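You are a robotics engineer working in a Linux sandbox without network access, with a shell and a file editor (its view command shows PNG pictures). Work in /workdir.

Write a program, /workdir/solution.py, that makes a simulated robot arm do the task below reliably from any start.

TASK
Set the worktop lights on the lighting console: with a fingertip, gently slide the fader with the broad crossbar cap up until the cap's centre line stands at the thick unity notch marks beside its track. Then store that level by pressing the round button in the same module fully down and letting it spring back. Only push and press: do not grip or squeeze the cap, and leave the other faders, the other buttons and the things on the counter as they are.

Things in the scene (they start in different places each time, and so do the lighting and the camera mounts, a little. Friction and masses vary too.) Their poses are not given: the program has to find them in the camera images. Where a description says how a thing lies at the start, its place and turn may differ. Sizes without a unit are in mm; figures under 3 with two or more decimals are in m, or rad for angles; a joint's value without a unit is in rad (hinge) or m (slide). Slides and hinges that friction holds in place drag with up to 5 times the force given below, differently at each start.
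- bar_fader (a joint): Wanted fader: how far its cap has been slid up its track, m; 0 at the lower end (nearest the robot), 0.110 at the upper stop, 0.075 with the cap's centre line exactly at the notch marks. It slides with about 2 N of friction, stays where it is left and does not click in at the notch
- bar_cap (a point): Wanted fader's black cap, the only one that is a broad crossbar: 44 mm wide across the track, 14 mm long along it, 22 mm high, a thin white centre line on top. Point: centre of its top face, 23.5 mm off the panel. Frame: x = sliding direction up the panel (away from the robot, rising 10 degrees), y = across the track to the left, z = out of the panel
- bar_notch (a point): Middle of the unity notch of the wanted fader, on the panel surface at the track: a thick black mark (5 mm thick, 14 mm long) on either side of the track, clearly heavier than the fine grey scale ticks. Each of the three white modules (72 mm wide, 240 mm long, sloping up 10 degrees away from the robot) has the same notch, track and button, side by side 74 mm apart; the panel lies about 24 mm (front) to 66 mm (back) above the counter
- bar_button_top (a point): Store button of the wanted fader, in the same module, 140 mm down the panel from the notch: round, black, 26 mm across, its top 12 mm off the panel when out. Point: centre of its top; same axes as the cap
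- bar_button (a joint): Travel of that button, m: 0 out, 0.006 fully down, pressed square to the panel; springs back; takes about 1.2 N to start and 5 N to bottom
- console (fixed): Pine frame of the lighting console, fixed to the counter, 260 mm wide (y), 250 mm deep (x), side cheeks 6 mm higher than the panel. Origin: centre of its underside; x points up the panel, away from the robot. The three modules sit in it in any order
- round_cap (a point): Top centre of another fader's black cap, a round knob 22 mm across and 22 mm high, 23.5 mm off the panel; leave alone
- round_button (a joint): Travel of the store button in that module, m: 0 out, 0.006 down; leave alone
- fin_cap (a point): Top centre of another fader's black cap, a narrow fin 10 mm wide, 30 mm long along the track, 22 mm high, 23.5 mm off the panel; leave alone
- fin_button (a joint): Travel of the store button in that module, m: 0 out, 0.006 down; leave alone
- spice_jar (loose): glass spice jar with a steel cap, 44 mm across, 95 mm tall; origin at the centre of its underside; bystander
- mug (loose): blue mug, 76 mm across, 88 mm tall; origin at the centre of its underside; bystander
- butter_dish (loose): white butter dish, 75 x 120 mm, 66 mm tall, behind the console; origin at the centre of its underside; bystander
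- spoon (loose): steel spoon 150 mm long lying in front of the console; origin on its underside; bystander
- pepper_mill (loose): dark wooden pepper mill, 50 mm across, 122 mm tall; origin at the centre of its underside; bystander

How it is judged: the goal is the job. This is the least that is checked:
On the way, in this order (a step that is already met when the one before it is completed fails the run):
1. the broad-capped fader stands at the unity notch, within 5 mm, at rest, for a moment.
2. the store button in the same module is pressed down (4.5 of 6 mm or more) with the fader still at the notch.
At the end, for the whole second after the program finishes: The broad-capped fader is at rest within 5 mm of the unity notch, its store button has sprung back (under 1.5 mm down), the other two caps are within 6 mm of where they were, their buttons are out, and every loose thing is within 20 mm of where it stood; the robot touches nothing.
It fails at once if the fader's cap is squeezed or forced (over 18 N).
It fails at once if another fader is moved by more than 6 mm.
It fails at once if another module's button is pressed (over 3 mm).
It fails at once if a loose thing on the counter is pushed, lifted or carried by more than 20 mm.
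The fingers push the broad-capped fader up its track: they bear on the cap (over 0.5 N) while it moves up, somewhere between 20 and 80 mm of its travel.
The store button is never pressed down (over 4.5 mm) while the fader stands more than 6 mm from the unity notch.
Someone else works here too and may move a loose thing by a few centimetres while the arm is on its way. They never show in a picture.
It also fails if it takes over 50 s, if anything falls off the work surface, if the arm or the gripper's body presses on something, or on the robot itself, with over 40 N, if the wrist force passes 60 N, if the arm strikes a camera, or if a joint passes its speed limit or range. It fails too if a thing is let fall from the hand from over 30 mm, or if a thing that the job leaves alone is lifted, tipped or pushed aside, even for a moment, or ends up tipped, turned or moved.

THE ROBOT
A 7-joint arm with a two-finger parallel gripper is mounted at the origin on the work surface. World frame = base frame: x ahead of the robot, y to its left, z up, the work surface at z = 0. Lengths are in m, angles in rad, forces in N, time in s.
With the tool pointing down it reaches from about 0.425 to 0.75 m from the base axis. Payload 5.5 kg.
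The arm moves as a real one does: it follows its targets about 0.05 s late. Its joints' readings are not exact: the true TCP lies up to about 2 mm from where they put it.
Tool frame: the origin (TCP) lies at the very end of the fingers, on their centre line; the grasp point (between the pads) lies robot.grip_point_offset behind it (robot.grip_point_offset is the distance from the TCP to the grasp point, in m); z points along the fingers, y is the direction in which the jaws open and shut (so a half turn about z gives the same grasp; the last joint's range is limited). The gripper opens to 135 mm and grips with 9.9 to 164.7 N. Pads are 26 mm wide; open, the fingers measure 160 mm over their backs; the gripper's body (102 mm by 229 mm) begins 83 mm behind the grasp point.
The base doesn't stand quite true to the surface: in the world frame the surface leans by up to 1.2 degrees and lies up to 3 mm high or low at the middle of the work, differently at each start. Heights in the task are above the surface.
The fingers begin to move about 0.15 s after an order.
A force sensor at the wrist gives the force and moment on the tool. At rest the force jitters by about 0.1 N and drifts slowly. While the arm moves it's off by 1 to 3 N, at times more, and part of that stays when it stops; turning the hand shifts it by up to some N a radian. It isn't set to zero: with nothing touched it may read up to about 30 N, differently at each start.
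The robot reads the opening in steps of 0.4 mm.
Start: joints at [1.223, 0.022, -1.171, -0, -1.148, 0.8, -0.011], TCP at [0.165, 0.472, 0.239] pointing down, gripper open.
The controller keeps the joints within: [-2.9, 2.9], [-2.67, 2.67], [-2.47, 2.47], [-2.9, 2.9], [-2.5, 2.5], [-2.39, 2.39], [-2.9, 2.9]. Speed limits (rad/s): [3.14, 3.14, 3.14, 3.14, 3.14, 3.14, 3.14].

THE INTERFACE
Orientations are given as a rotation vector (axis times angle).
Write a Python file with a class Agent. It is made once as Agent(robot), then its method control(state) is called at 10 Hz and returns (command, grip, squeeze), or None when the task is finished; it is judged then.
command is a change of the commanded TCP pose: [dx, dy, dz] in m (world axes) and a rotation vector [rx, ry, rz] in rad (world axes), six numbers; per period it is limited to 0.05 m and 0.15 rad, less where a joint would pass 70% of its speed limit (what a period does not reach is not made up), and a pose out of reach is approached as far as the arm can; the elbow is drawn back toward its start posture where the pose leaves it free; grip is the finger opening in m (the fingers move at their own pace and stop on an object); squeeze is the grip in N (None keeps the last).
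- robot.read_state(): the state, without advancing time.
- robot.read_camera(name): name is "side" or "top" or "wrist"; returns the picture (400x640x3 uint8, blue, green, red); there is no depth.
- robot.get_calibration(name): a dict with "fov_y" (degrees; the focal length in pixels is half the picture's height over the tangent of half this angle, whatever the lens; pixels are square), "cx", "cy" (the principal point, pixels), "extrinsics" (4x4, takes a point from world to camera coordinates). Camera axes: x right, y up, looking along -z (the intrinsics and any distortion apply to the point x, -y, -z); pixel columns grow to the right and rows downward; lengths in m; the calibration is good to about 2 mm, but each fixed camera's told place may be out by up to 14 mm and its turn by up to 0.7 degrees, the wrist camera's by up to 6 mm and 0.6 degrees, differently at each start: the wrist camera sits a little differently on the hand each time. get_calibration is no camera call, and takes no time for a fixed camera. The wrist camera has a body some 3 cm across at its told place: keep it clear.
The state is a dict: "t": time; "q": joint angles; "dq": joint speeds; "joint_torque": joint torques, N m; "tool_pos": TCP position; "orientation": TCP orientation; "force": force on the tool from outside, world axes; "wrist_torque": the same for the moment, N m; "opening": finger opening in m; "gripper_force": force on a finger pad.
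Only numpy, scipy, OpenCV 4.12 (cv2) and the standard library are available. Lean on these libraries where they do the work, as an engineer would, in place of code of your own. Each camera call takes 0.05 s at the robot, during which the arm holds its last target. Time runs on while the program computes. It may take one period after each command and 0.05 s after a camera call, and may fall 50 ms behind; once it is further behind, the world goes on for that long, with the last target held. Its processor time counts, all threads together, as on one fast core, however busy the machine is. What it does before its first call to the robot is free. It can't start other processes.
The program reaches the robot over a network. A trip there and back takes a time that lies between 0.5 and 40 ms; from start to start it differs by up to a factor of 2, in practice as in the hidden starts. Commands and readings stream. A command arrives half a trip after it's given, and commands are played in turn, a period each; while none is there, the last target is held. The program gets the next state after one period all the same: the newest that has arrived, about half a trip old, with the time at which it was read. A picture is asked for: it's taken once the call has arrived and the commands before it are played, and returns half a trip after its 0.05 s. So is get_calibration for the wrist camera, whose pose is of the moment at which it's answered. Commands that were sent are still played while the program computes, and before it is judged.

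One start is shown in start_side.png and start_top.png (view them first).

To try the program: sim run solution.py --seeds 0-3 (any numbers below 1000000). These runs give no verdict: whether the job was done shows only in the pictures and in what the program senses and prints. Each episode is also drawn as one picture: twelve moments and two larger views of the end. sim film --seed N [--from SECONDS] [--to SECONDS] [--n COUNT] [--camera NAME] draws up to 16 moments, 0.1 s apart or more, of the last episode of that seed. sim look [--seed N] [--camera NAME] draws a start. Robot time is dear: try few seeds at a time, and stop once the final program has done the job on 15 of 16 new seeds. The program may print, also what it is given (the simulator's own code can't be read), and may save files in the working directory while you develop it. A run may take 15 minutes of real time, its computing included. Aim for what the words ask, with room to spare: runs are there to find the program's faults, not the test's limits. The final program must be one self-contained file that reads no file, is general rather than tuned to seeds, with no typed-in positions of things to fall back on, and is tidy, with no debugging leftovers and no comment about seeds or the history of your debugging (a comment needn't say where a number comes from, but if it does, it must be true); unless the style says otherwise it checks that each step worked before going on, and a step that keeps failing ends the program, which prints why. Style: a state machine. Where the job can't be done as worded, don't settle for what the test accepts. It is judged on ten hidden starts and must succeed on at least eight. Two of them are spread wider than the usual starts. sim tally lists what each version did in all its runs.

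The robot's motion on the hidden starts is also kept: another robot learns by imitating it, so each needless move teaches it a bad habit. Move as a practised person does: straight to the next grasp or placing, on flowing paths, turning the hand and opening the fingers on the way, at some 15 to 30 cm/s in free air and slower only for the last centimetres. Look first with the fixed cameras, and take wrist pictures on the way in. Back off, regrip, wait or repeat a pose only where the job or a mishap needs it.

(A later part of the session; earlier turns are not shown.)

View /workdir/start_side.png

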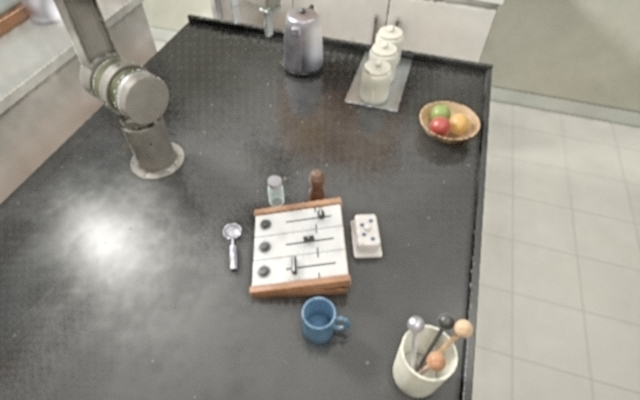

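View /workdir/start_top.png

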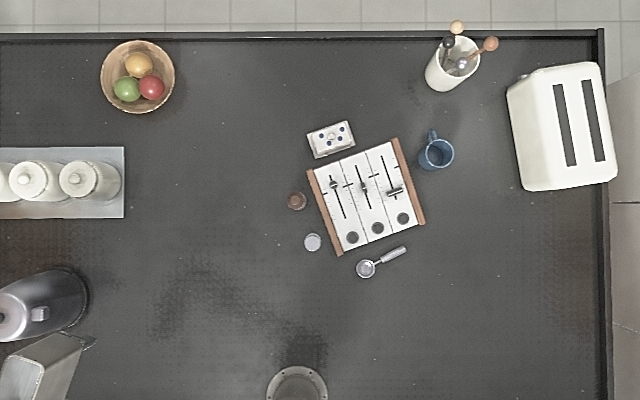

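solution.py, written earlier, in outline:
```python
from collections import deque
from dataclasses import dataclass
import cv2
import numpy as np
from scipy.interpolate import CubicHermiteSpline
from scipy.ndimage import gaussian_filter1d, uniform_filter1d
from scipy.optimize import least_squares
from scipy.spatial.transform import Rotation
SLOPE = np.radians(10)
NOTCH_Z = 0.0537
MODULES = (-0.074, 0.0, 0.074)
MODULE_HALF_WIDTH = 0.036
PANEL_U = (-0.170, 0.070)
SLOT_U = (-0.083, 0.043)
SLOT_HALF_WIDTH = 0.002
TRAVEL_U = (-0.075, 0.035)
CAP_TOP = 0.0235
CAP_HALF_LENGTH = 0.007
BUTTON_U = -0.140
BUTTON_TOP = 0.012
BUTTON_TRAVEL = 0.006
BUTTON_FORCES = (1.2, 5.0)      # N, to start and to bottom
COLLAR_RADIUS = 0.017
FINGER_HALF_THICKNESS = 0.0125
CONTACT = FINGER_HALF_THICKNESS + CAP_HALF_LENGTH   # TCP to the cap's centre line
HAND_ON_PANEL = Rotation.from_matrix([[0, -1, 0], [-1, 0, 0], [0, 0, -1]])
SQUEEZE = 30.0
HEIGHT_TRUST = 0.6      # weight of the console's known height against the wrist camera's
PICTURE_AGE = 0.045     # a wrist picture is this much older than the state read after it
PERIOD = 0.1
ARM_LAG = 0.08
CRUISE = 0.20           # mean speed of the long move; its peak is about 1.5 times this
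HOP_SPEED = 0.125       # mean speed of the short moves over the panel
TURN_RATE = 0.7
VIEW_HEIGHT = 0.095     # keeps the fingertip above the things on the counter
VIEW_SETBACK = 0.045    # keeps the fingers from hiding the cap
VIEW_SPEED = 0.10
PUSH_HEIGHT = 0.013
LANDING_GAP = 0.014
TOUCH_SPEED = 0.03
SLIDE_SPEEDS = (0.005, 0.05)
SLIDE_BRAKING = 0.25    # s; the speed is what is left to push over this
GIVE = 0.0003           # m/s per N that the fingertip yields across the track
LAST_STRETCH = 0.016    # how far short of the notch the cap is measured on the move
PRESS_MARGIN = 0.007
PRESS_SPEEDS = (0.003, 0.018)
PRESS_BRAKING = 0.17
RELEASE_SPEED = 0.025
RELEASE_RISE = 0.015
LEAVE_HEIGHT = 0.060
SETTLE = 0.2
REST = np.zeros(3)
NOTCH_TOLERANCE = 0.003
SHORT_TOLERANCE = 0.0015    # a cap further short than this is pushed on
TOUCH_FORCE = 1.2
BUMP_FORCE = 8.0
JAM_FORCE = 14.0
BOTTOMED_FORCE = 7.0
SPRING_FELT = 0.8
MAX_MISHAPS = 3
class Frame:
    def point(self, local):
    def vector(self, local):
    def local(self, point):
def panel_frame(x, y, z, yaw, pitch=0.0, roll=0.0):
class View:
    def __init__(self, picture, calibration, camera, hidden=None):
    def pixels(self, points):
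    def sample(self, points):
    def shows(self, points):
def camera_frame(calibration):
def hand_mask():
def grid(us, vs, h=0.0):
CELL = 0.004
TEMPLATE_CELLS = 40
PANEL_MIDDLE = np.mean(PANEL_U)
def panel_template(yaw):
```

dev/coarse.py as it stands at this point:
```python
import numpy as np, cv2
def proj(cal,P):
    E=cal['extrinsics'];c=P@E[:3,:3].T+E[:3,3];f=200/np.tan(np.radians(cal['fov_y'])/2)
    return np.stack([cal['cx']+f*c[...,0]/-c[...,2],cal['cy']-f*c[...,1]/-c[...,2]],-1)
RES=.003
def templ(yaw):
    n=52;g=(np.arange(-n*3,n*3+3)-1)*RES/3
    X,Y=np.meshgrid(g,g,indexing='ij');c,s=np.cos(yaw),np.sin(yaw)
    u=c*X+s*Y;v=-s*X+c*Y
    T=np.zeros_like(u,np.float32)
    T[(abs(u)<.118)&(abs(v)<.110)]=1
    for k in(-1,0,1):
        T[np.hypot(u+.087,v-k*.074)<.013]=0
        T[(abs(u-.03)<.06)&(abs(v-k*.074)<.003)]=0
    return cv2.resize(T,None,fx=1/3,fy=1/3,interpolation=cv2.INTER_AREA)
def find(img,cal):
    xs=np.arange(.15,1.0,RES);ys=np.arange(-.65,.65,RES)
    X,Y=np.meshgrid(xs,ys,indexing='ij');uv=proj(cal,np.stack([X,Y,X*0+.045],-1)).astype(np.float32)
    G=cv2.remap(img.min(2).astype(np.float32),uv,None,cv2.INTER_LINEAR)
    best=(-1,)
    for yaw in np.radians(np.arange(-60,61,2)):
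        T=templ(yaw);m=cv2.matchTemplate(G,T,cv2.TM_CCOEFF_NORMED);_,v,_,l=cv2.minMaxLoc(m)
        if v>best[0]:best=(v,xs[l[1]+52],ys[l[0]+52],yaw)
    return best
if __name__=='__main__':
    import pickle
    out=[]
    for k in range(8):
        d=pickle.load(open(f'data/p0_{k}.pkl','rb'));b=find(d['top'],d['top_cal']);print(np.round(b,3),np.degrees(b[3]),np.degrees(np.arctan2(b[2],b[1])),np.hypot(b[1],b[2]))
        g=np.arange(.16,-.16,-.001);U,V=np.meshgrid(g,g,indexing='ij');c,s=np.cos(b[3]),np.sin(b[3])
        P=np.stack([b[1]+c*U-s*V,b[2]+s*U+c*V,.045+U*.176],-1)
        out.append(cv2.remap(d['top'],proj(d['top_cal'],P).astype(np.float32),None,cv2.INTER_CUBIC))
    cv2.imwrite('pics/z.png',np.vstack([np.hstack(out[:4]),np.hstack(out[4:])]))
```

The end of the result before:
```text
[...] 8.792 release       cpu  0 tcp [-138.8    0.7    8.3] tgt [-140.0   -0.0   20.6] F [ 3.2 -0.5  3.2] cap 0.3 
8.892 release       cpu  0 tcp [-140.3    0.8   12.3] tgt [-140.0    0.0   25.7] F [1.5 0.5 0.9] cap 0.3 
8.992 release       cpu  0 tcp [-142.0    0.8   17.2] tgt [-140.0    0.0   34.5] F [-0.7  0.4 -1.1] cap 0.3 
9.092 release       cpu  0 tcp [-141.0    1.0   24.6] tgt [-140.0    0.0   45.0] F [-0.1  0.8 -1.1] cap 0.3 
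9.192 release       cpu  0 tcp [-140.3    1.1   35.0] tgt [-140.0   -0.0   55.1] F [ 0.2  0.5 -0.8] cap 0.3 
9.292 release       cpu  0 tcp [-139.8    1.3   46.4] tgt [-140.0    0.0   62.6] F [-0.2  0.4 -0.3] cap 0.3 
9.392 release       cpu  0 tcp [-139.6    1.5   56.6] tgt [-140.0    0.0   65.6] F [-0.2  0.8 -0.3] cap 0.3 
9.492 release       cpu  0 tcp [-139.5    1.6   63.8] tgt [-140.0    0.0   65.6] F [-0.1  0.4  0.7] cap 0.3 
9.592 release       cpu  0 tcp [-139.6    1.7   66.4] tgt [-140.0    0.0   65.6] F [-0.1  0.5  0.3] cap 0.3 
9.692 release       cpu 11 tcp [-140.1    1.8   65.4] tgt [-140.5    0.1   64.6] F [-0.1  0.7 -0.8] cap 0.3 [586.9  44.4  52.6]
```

```bash
cd /workdir; cat > dev/stress.py <<'E'
import sys,pickle,glob;sys.path.insert(0,'/workdir')
from solution import *
import solution as S
rng=np.random.default_rng(0);np.set_printoptions(precision=2,suppress=True,linewidth=170)
def light(im):
    g=rng.uniform(.55,1.35);yy,xx=np.mgrid[:400,:640];sh=1+rng.uniform(-.25,.25)*np.sin(xx/60+rng.uniform(0,6))*np.cos(yy/50+rng.uniform(0,6))
    return np.clip(im*g*sh[...,None]+rng.normal(0,3,im.shape),0,255).astype(np.uint8)
def contrast(v,p,m):
    pr=gaussian_filter1d(wing_profile(v,p,m,-1),4);return (pr[16:-16]-np.maximum(pr[:-32],pr[32:])).max()/np.median(pr)
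for f in sys.argv[1:]:
    L=pickle.load(open(f,'rb'));ev=L['ev'];t0=tool_frame(ev[0][1]);c=camera_frame(L['cal']['wrist']);mo,mr=t0.local(c.origin),t0.rotation.inv()*c.rotation
    o,M=L['rows'][-1]['panel'];ref=Frame(o,Rotation.from_matrix(M));m=L['rows'][-1]['module'];s='%-14s'%f[5:-4]
    top=[e[1] for e in ev if e[0]=='top'][0];cal=L['cal']['top'];v=View(top,cal,camera_frame(cal))
    p=fit_panel(v,search_counter(v),(.012,.007,.005),.001,.0002)
    sc=[np.minimum(*[1-uniform_filter1d(w:=wing_profile(v,p,k,sd),56)/np.median(w) for sd in(-1,1)]).max() for k in MODULES];s+=str(np.sort(sc))
    bad=0;u0=find_crossbar(v,p)[1]
    for k in range(10):
        cam=camera_frame(cal);Z=Rotation.from_euler('z',np.radians(rng.uniform(-60,60))-p.rotation.as_euler('ZYX')[0]);cam=Frame(p.origin+Z.apply(cam.origin-p.origin)+[*rng.uniform(-.05,.05,2),rng.uniform(-.014,.014)],Z*cam.rotation)
        v=View(light(top),cal,cam);q=fit_panel(v,search_counter(v),(.012,.007,.005),.001,.0002);r=q and find_crossbar(v,q)
        bad+=not(r and r[0]==m and abs(r[1]-u0)<.005)
    s+=' topbad %d |'%bad;n=0
    for i,e in enumerate(ev):
        if e[0]!='wrist':continue
        tl=tool_frame(ev[i+1][1]);cam=Frame(tl.point(mo),tl.rotation*mr);v=View(e[1],L['cal']['wrist'],cam,HAND_MASK)
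        p=fit_panel(v,search_near(v,ref),(.008,.003),.0005,.01);u0=find_cap_line(v,p,m);fd,_=find_edges(v,p,.003);bad=0;err=0
        for k in range(12):
            d=.03 if n==0 else .003;a=.035 if n==0 else .008
            g=Frame(p.origin+[*rng.uniform(-d,d,2),rng.uniform(-.01,.01) if n==0 else rng.uniform(-.004,.004)],p.rotation*Rotation.from_rotvec(rng.uniform(-a,a,3)))
            w=View(light(e[1]),L['cal']['wrist'],cam,HAND_MASK);q=fit_panel(w,search_near(w,g) if n==0 else g,(.008,.003),.0005,.01);u=q and find_cap_line(w,q,m)
            if u is None or np.linalg.norm(q.origin-p.origin)>.004:bad+=1
            else:err=max(err,abs(u-u0))
        s+=' c%.2f/%.2f e%d/%d bad%d err%.1f |'%(contrast(v,p,m),max(contrast(v,p,k) for k in MODULES if k!=m and k<m+.001) if m>-.01 else 0,np.abs(EDGE_NORMALS[fd,0]).sum(),len(fd),bad,err*1e3);n+=1
    print(s)
E
python3 dev/stress.py data/a_* data/b_* data/c_6*
```

```text
a_555_254     [0.04 0.13 0.53] topbad 0 | c0.36/0.06 e66/167 bad0 err0.3 | c0.37/nan e55/134 bad0 err0.0 | c0.41/nan e53/135 bad0 err0.0 | c0.38/0.01 e60/158 bad0 err0.0 |
a_665_-125    [0.03 0.03 0.52] topbad 0 | c0.51/0.00 e58/136 bad0 err0.0 | c0.56/0.01 e40/98 bad0 err0.0 | c0.58/0.00 e40/99 bad0 err0.3 | c0.46/0.01 e45/128 bad0 err0.0 |
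b_581_-21     [0.02 0.04 0.47] topbad 0 | c0.37/0.03 e72/174 bad0 err0.3 | c0.47/nan e54/134 bad0 err0.0 | c0.48/nan e52/134 bad0 err0.0 | c0.42/0.01 e63/159 bad0 err0.0 |
b_587_48      [0.01 0.03 0.52] topbad 0 | c0.46/0.01 e55/131 bad0 err0.0 | c0.30/0.01 e40/99 bad0 err0.0 | c0.30/0.01 e40/97 bad0 err0.3 | c0.49/0.01 e53/135 bad0 err0.0 |
b_701_-85     [0.02 0.04 0.48] topbad 0 | c0.49/0.00 e53/129 bad0 err0.3 | c0.48/0.00 e41/99 bad0 err0.3 | c0.48/0.01 e40/97 bad0 err0.3 | c0.45/0.00 e44/122 bad0 err0.0 |
b_726_75      [0.02 0.04 0.53] topbad 0 | c0.51/0.00 e31/70 bad2 err0.3 | c0.51/0.00 e16/37 bad0 err0.0 | c0.51/0.00 e16/36 bad0 err0.0 | c0.49/0.00 e20/62 bad0 err0.3 |
c_620_205     [0.03 0.05 0.57] topbad 0 | c0.45/0.01 e56/132 bad0 err0.0 | c0.58/0.01 e41/98 bad0 err0.3 | c0.58/0.01 e40/97 bad0 err0.0 | c0.48/0.00 e45/124 bad0 err0.0 |
c_698_-31     [0.01 0.02 0.46] topbad 0 | c0.37/0.02 e72/171 bad0 err0.0 | c0.20/nan e53/136 bad0 err0.0 | c0.22/nan e52/136 bad0 err0.3 | c0.27/0.01 e61/161 bad0 err0.3 |
/workdir/dev/stress.py:9: RuntimeWarning: invalid value encountered in scalar divide
  pr=gaussian_filter1d(wing_profile(v,p,m,-1),4);return (pr[16:-16]-np.maximum(pr[:-32],pr[32:])).max()/np.median(pr)
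```

```bash
cd /workdir; python3 - <<'E'
import pickle,cv2,numpy as np
def W(f):return [e[1] for e in pickle.load(open(f'data/{f}.pkl','rb'))['ev'] if e[0]=='wrist']
a,b,c=W('c_698_-31'),W('b_726_75'),W('b_587_48')
z=lambda im:cv2.resize(im[185:285,240:400],(640,400),interpolation=cv2.INTER_CUBIC)
cv2.imwrite('pics/w.png',np.vstack([np.hstack([a[2],z(a[2])]),np.hstack([b[0],b[2]]),np.hstack([c[2],z(c[2])])]))
E
```

View /workdir/pics/w.png

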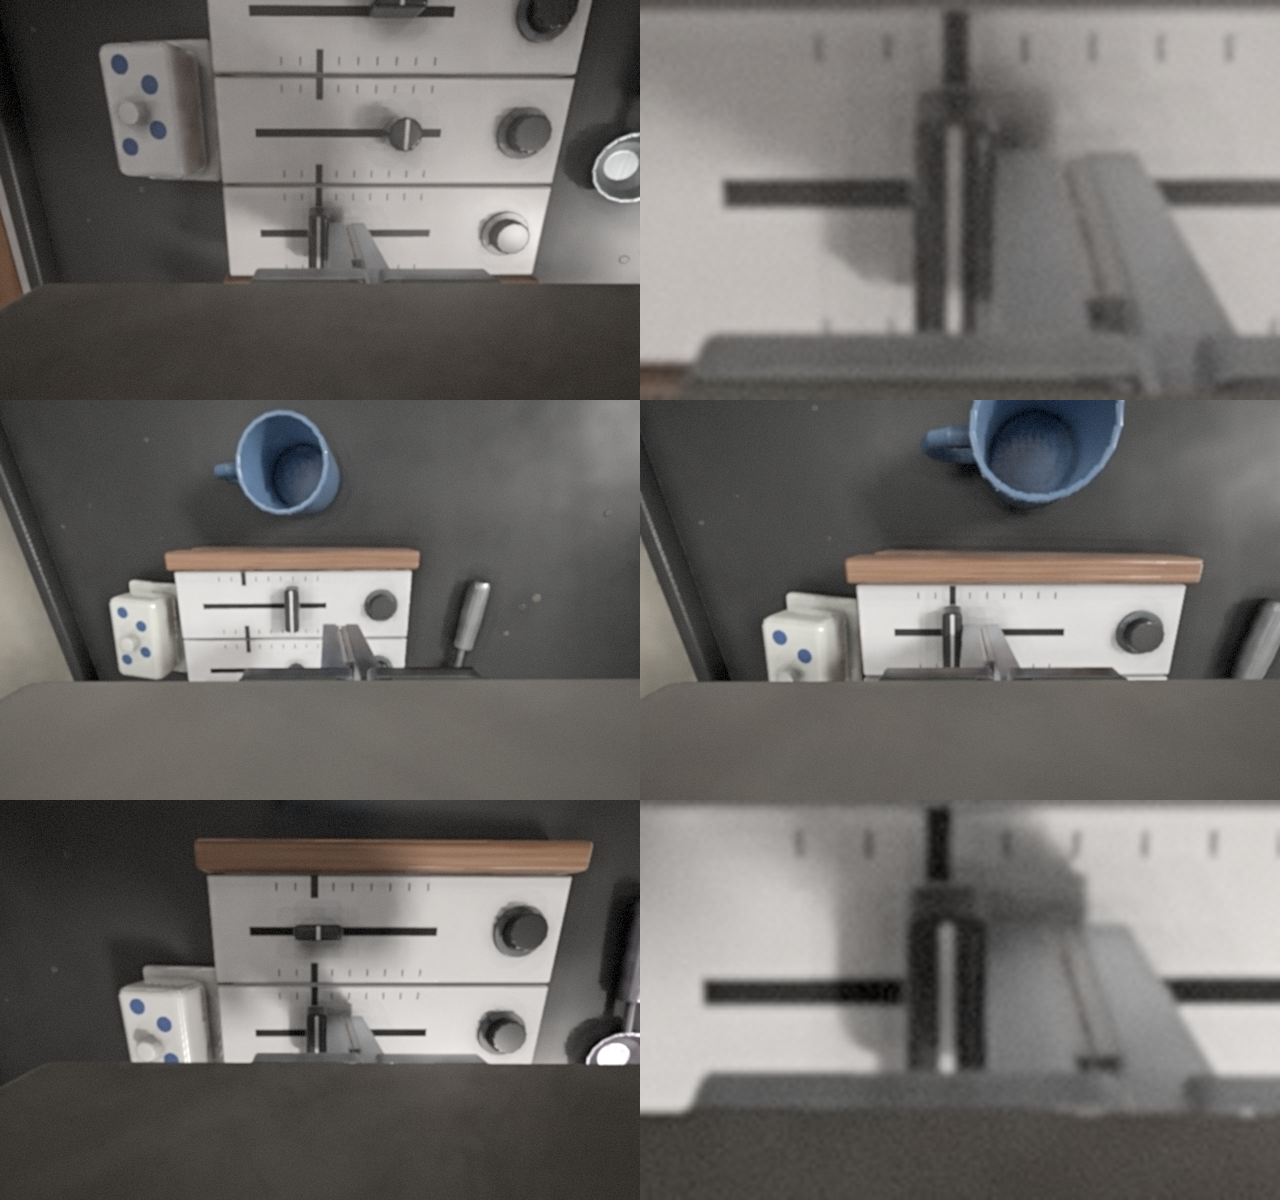

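```bash
cd /workdir; mkdir -p data/looks; time (for s in $(seq 100 159); do f=$(sim look --seed $s --camera top | sed 's/picture: //'); mv $f data/looks/$s.png; done); python3 -c "
import cv2;print(cv2.imread('data/looks/100.png').shape)"
cat > dev/looks.py <<'E'
import sys,pickle,glob;sys.path.insert(0,'/workdir')
from solution import *
np.set_printoptions(precision=2,suppress=True)
cal=pickle.load(open('data/p0_0.pkl','rb'))['top_cal'];cam=Frame(np.array([.5,-.068,1.232]),Rotation.from_euler('ZXY',[-90,3,0],degrees=True));out=[]
for f in sorted(glob.glob('data/looks/*.png')):
    im=cv2.imread(f);v=View(im,cal,cam);p0=search_counter(v);p=fit_panel(v,p0,(.012,.007,.005),.001,.0002);ok=p is not None;p=p or p0
    sc=[np.minimum(*[1-uniform_filter1d(w:=wing_profile(v,p,k,sd),56)/np.median(w) for sd in(-1,1)]).max() for k in MODULES];r=find_crossbar(v,p)
    print(f[-7:-4],ok,p.origin,p.rotation.as_euler('ZYX',degrees=True).round(0),np.sort(sc),r and (r[0],round(r[1]*1e3+75)))
    t=cv2.remap(im,v.pixels(p.point(grid(np.linspace(.12,-.22,150),np.linspace(.17,-.17,150)))),None,cv2.INTER_CUBIC)
    if r:cv2.circle(t,(int((.17-r[0])/.34*150),12),3,(0,0,255),-1)
    out.append(t)
cv2.imwrite('pics/z.png',np.vstack([np.hstack(out[i:i+10]) for i in range(0,len(out),10)]))
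E
python3 dev/looks.py
```

View /workdir/pics/z.png

```text
(400, 640, 3)
100 True [0.64 0.12 0.05] [ -0. -10.  -0.] [0.03 0.09 0.55] (0.0, 19)
101 True [ 0.68 -0.14  0.06] [-22.  -6.  -0.] [0.01 0.03 0.52] (-0.074, 26)
102 True [0.6  0.13 0.05] [ -3. -11.  -2.] [0.01 0.04 0.47] (0.0, 10)
103 True [ 0.67 -0.05  0.05] [10. -8.  0.] [0.04 0.05 0.49] (0.074, 10)
104 True [0.6  0.15 0.05] [-6. -9.  2.] [0.01 0.03 0.6 ] (0.0, 27)
105 True [0.6  0.04 0.05] [-18.  -6.   1.] [0.02 0.05 0.48] (-0.074, 21)
106 True [ 0.55 -0.19  0.05] [ -7. -10.  -0.] [0.04 0.06 0.59] (0.0, 12)
107 True [ 0.6  -0.    0.05] [  5. -12.  -1.] [0.01 0.03 0.55] (0.074, 18)
108 True [0.64 0.01 0.05] [-4. -4.  1.] [0.01 0.03 0.54] (0.074, 12)
109 True [0.62 0.19 0.05] [-7. -8.  3.] [0.02 0.04 0.53] (0.074, 31)
110 True [0.64 0.1  0.05] [19. -8.  0.] [0.01 0.03 0.47] (0.0, 19)
111 True [ 0.56 -0.02  0.05] [ -4. -11.  -0.] [0.04 0.06 0.58] (-0.074, 16)
112 True [0.66 0.1  0.05] [-9. -8. -0.] [0.04 0.04 0.53] (0.0, 8)
113 True [ 0.6  -0.11  0.05] [ -7. -11.   0.] [0.04 0.05 0.43] (-0.074, 32)
114 True [ 0.7  -0.15  0.06] [-13.  -7.  -1.] [0.   0.01 0.49] (0.0, 28)
115 True [ 0.63 -0.02  0.05] [14. -4.  0.] [0.02 0.05 0.47] (-0.074, 12)
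116 True [0.59 0.01 0.05] [26. -5.  1.] [0.03 0.04 0.5 ] (-0.074, 9)
117 True [ 0.65 -0.02  0.05] [-15.  -7.   0.] [0.01 0.03 0.54] (0.074, 29)
118 True [0.59 0.07 0.05] [-17. -10.  -1.] [0.07 0.1  0.52] (-0.074, 11)
119 True [ 0.59 -0.01  0.05] [-17.  -8.   0.] [0.03 0.03 0.55] (0.074, 18)
120 True [ 0.68 -0.1   0.05] [ 22. -11.   2.] [0.03 0.03 0.49] (0.0, 13)
121 True [ 0.55 -0.1   0.05] [11. -9.  0.] [0.04 0.05 0.43] (-0.074, 14)
122 True [ 0.59 -0.14  0.05] [-27. -13.  -0.] [0.01 0.01 0.37] (-0.074, 17)
123 True [ 0.52 -0.26  0.05] [-26. -11.   3.] [0.04 0.13 0.48] (0.074, 15)
124 True [ 0.58 -0.01  0.05] [ 2. -9. -0.] [0.01 0.17 0.57] (-0.074, 10)
125 True [ 0.59 -0.05  0.05] [-21.  -9.   0.] [0.02 0.03 0.47] (-0.074, 12)
126 True [0.65 0.17 0.05] [ 23. -11.  -2.] [0.02 0.11 0.52] (0.0, 13)
127 True [ 0.59 -0.14  0.05] [ 24. -10.   1.] [0.09 0.15 0.5 ] (0.0, 18)
128 True [0.7  0.04 0.05] [ 22. -12.  -0.] [0.   0.01 0.5 ] (0.074, 20)
129 True [ 0.62 -0.14  0.05] [31. -9.  0.] [0.03 0.04 0.48] (0.074, 31)
130 True [ 0.53 -0.17  0.05] [ -7. -11.   1.] [0.01 0.02 0.51] (0.0, 21)
131 True [0.65 0.   0.05] [-22. -10.  -2.] [0.02 0.05 0.54] (0.074, 22)
132 True [ 0.64 -0.02  0.05] [10. -7.  0.] [0.   0.03 0.47] (0.0, 18)
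133 True [ 0.67 -0.04  0.05] [ 23. -12.   0.] [0.03 0.04 0.38] (0.0, 14)
134 True [0.57 0.07 0.05] [15. -9.  1.] [0.03 0.03 0.47] (0.074, 22)
135 True [ 0.66 -0.09  0.05] [-5. -9. -0.] [0.   0.01 0.52] (-0.074, 11)
136 True [ 0.69 -0.1   0.05] [-19.  -8.   1.] [0.01 0.02 0.48] (0.0, 25)
137 True [ 0.69 -0.2   0.05] [-14. -13.   3.] [0.09 0.09 0.53] (-0.074, 30)
138 True [0.66 0.11 0.05] [  2. -11.  -1.] [0.03 0.12 0.48] (0.0, 20)
139 True [0.62 0.01 0.05] [-24. -11.  -1.] [0.03 0.1  0.47] (-0.074, 13)
140 True [0.65 0.01 0.05] [ 7. -6.  1.] [0.03 0.07 0.5 ] (0.074, 5)
141 True [0.57 0.03 0.05] [-24.  -8.  -0.] [0.04 0.07 0.45] (-0.074, 20)
142 True [ 0.66 -0.17  0.05] [14. -6. -2.] [0.05 0.07 0.51] (0.074, 6)
143 True [0.67 0.08 0.06] [15. -6.  2.] [0.04 0.04 0.47] (-0.074, 24)
144 True [ 0.63 -0.15  0.05] [-19.  -8.   0.] [0.02 0.08 0.46] (-0.074, 12)
145 True [ 0.55 -0.09  0.05] [-9. -4. -0.] [0.02 0.07 0.46] (0.0, 11)
146 True [ 0.61 -0.09  0.05] [-21.  -6.   0.] [0.03 0.05 0.46] (-0.074, 9)
147 True [0.62 0.12 0.05] [ -5. -10.  -1.] [0.05 0.07 0.47] (-0.074, 24)
148 True [ 0.54 -0.03  0.05] [13. -9. -0.] [0.   0.03 0.5 ] (-0.074, 7)
149 True [ 0.67 -0.18  0.05] [ 10. -10.   0.] [0.13 0.15 0.59] (0.074, 25)
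150 True [0.63 0.06 0.05] [ 4. -6.  2.] [0.05 0.11 0.53] (-0.074, 20)
151 True [ 0.58 -0.17  0.05] [ -5. -13.   2.] [0.03 0.03 0.42] (0.0, 25)
152 True [ 0.59 -0.12  0.05] [-20. -10.   0.] [0.01 0.01 0.41] (-0.074, 10)
153 True [ 0.64 -0.06  0.05] [-15. -12.  -0.] [0.04 0.08 0.45] (-0.074, 16)
154 True [ 0.61 -0.03  0.05] [-6. -8.  0.] [0.04 0.04 0.53] (-0.074, 6)
155 True [0.64 0.14 0.05] [17. -6.  4.] [0.03 0.03 0.54] (0.0, 10)
156 True [ 0.52 -0.29  0.05] [-36. -10.   1.] [0.02 0.1  0.49] (0.0, 6)
157 True [0.57 0.01 0.05] [-5. -9.  0.] [0.02 0.03 0.6 ] (0.074, 21)
158 True [0.56 0.05 0.05] [21. -6.  0.] [0.01 0.04 0.45] (0.074, 16)
159 True [ 0.58 -0.11  0.05] [-15. -11.  -0.] [0.01 0.03 0.51] (0.0, 8)

real	1m26.951s
user	0m1.675s
sys	0m0.438s
```

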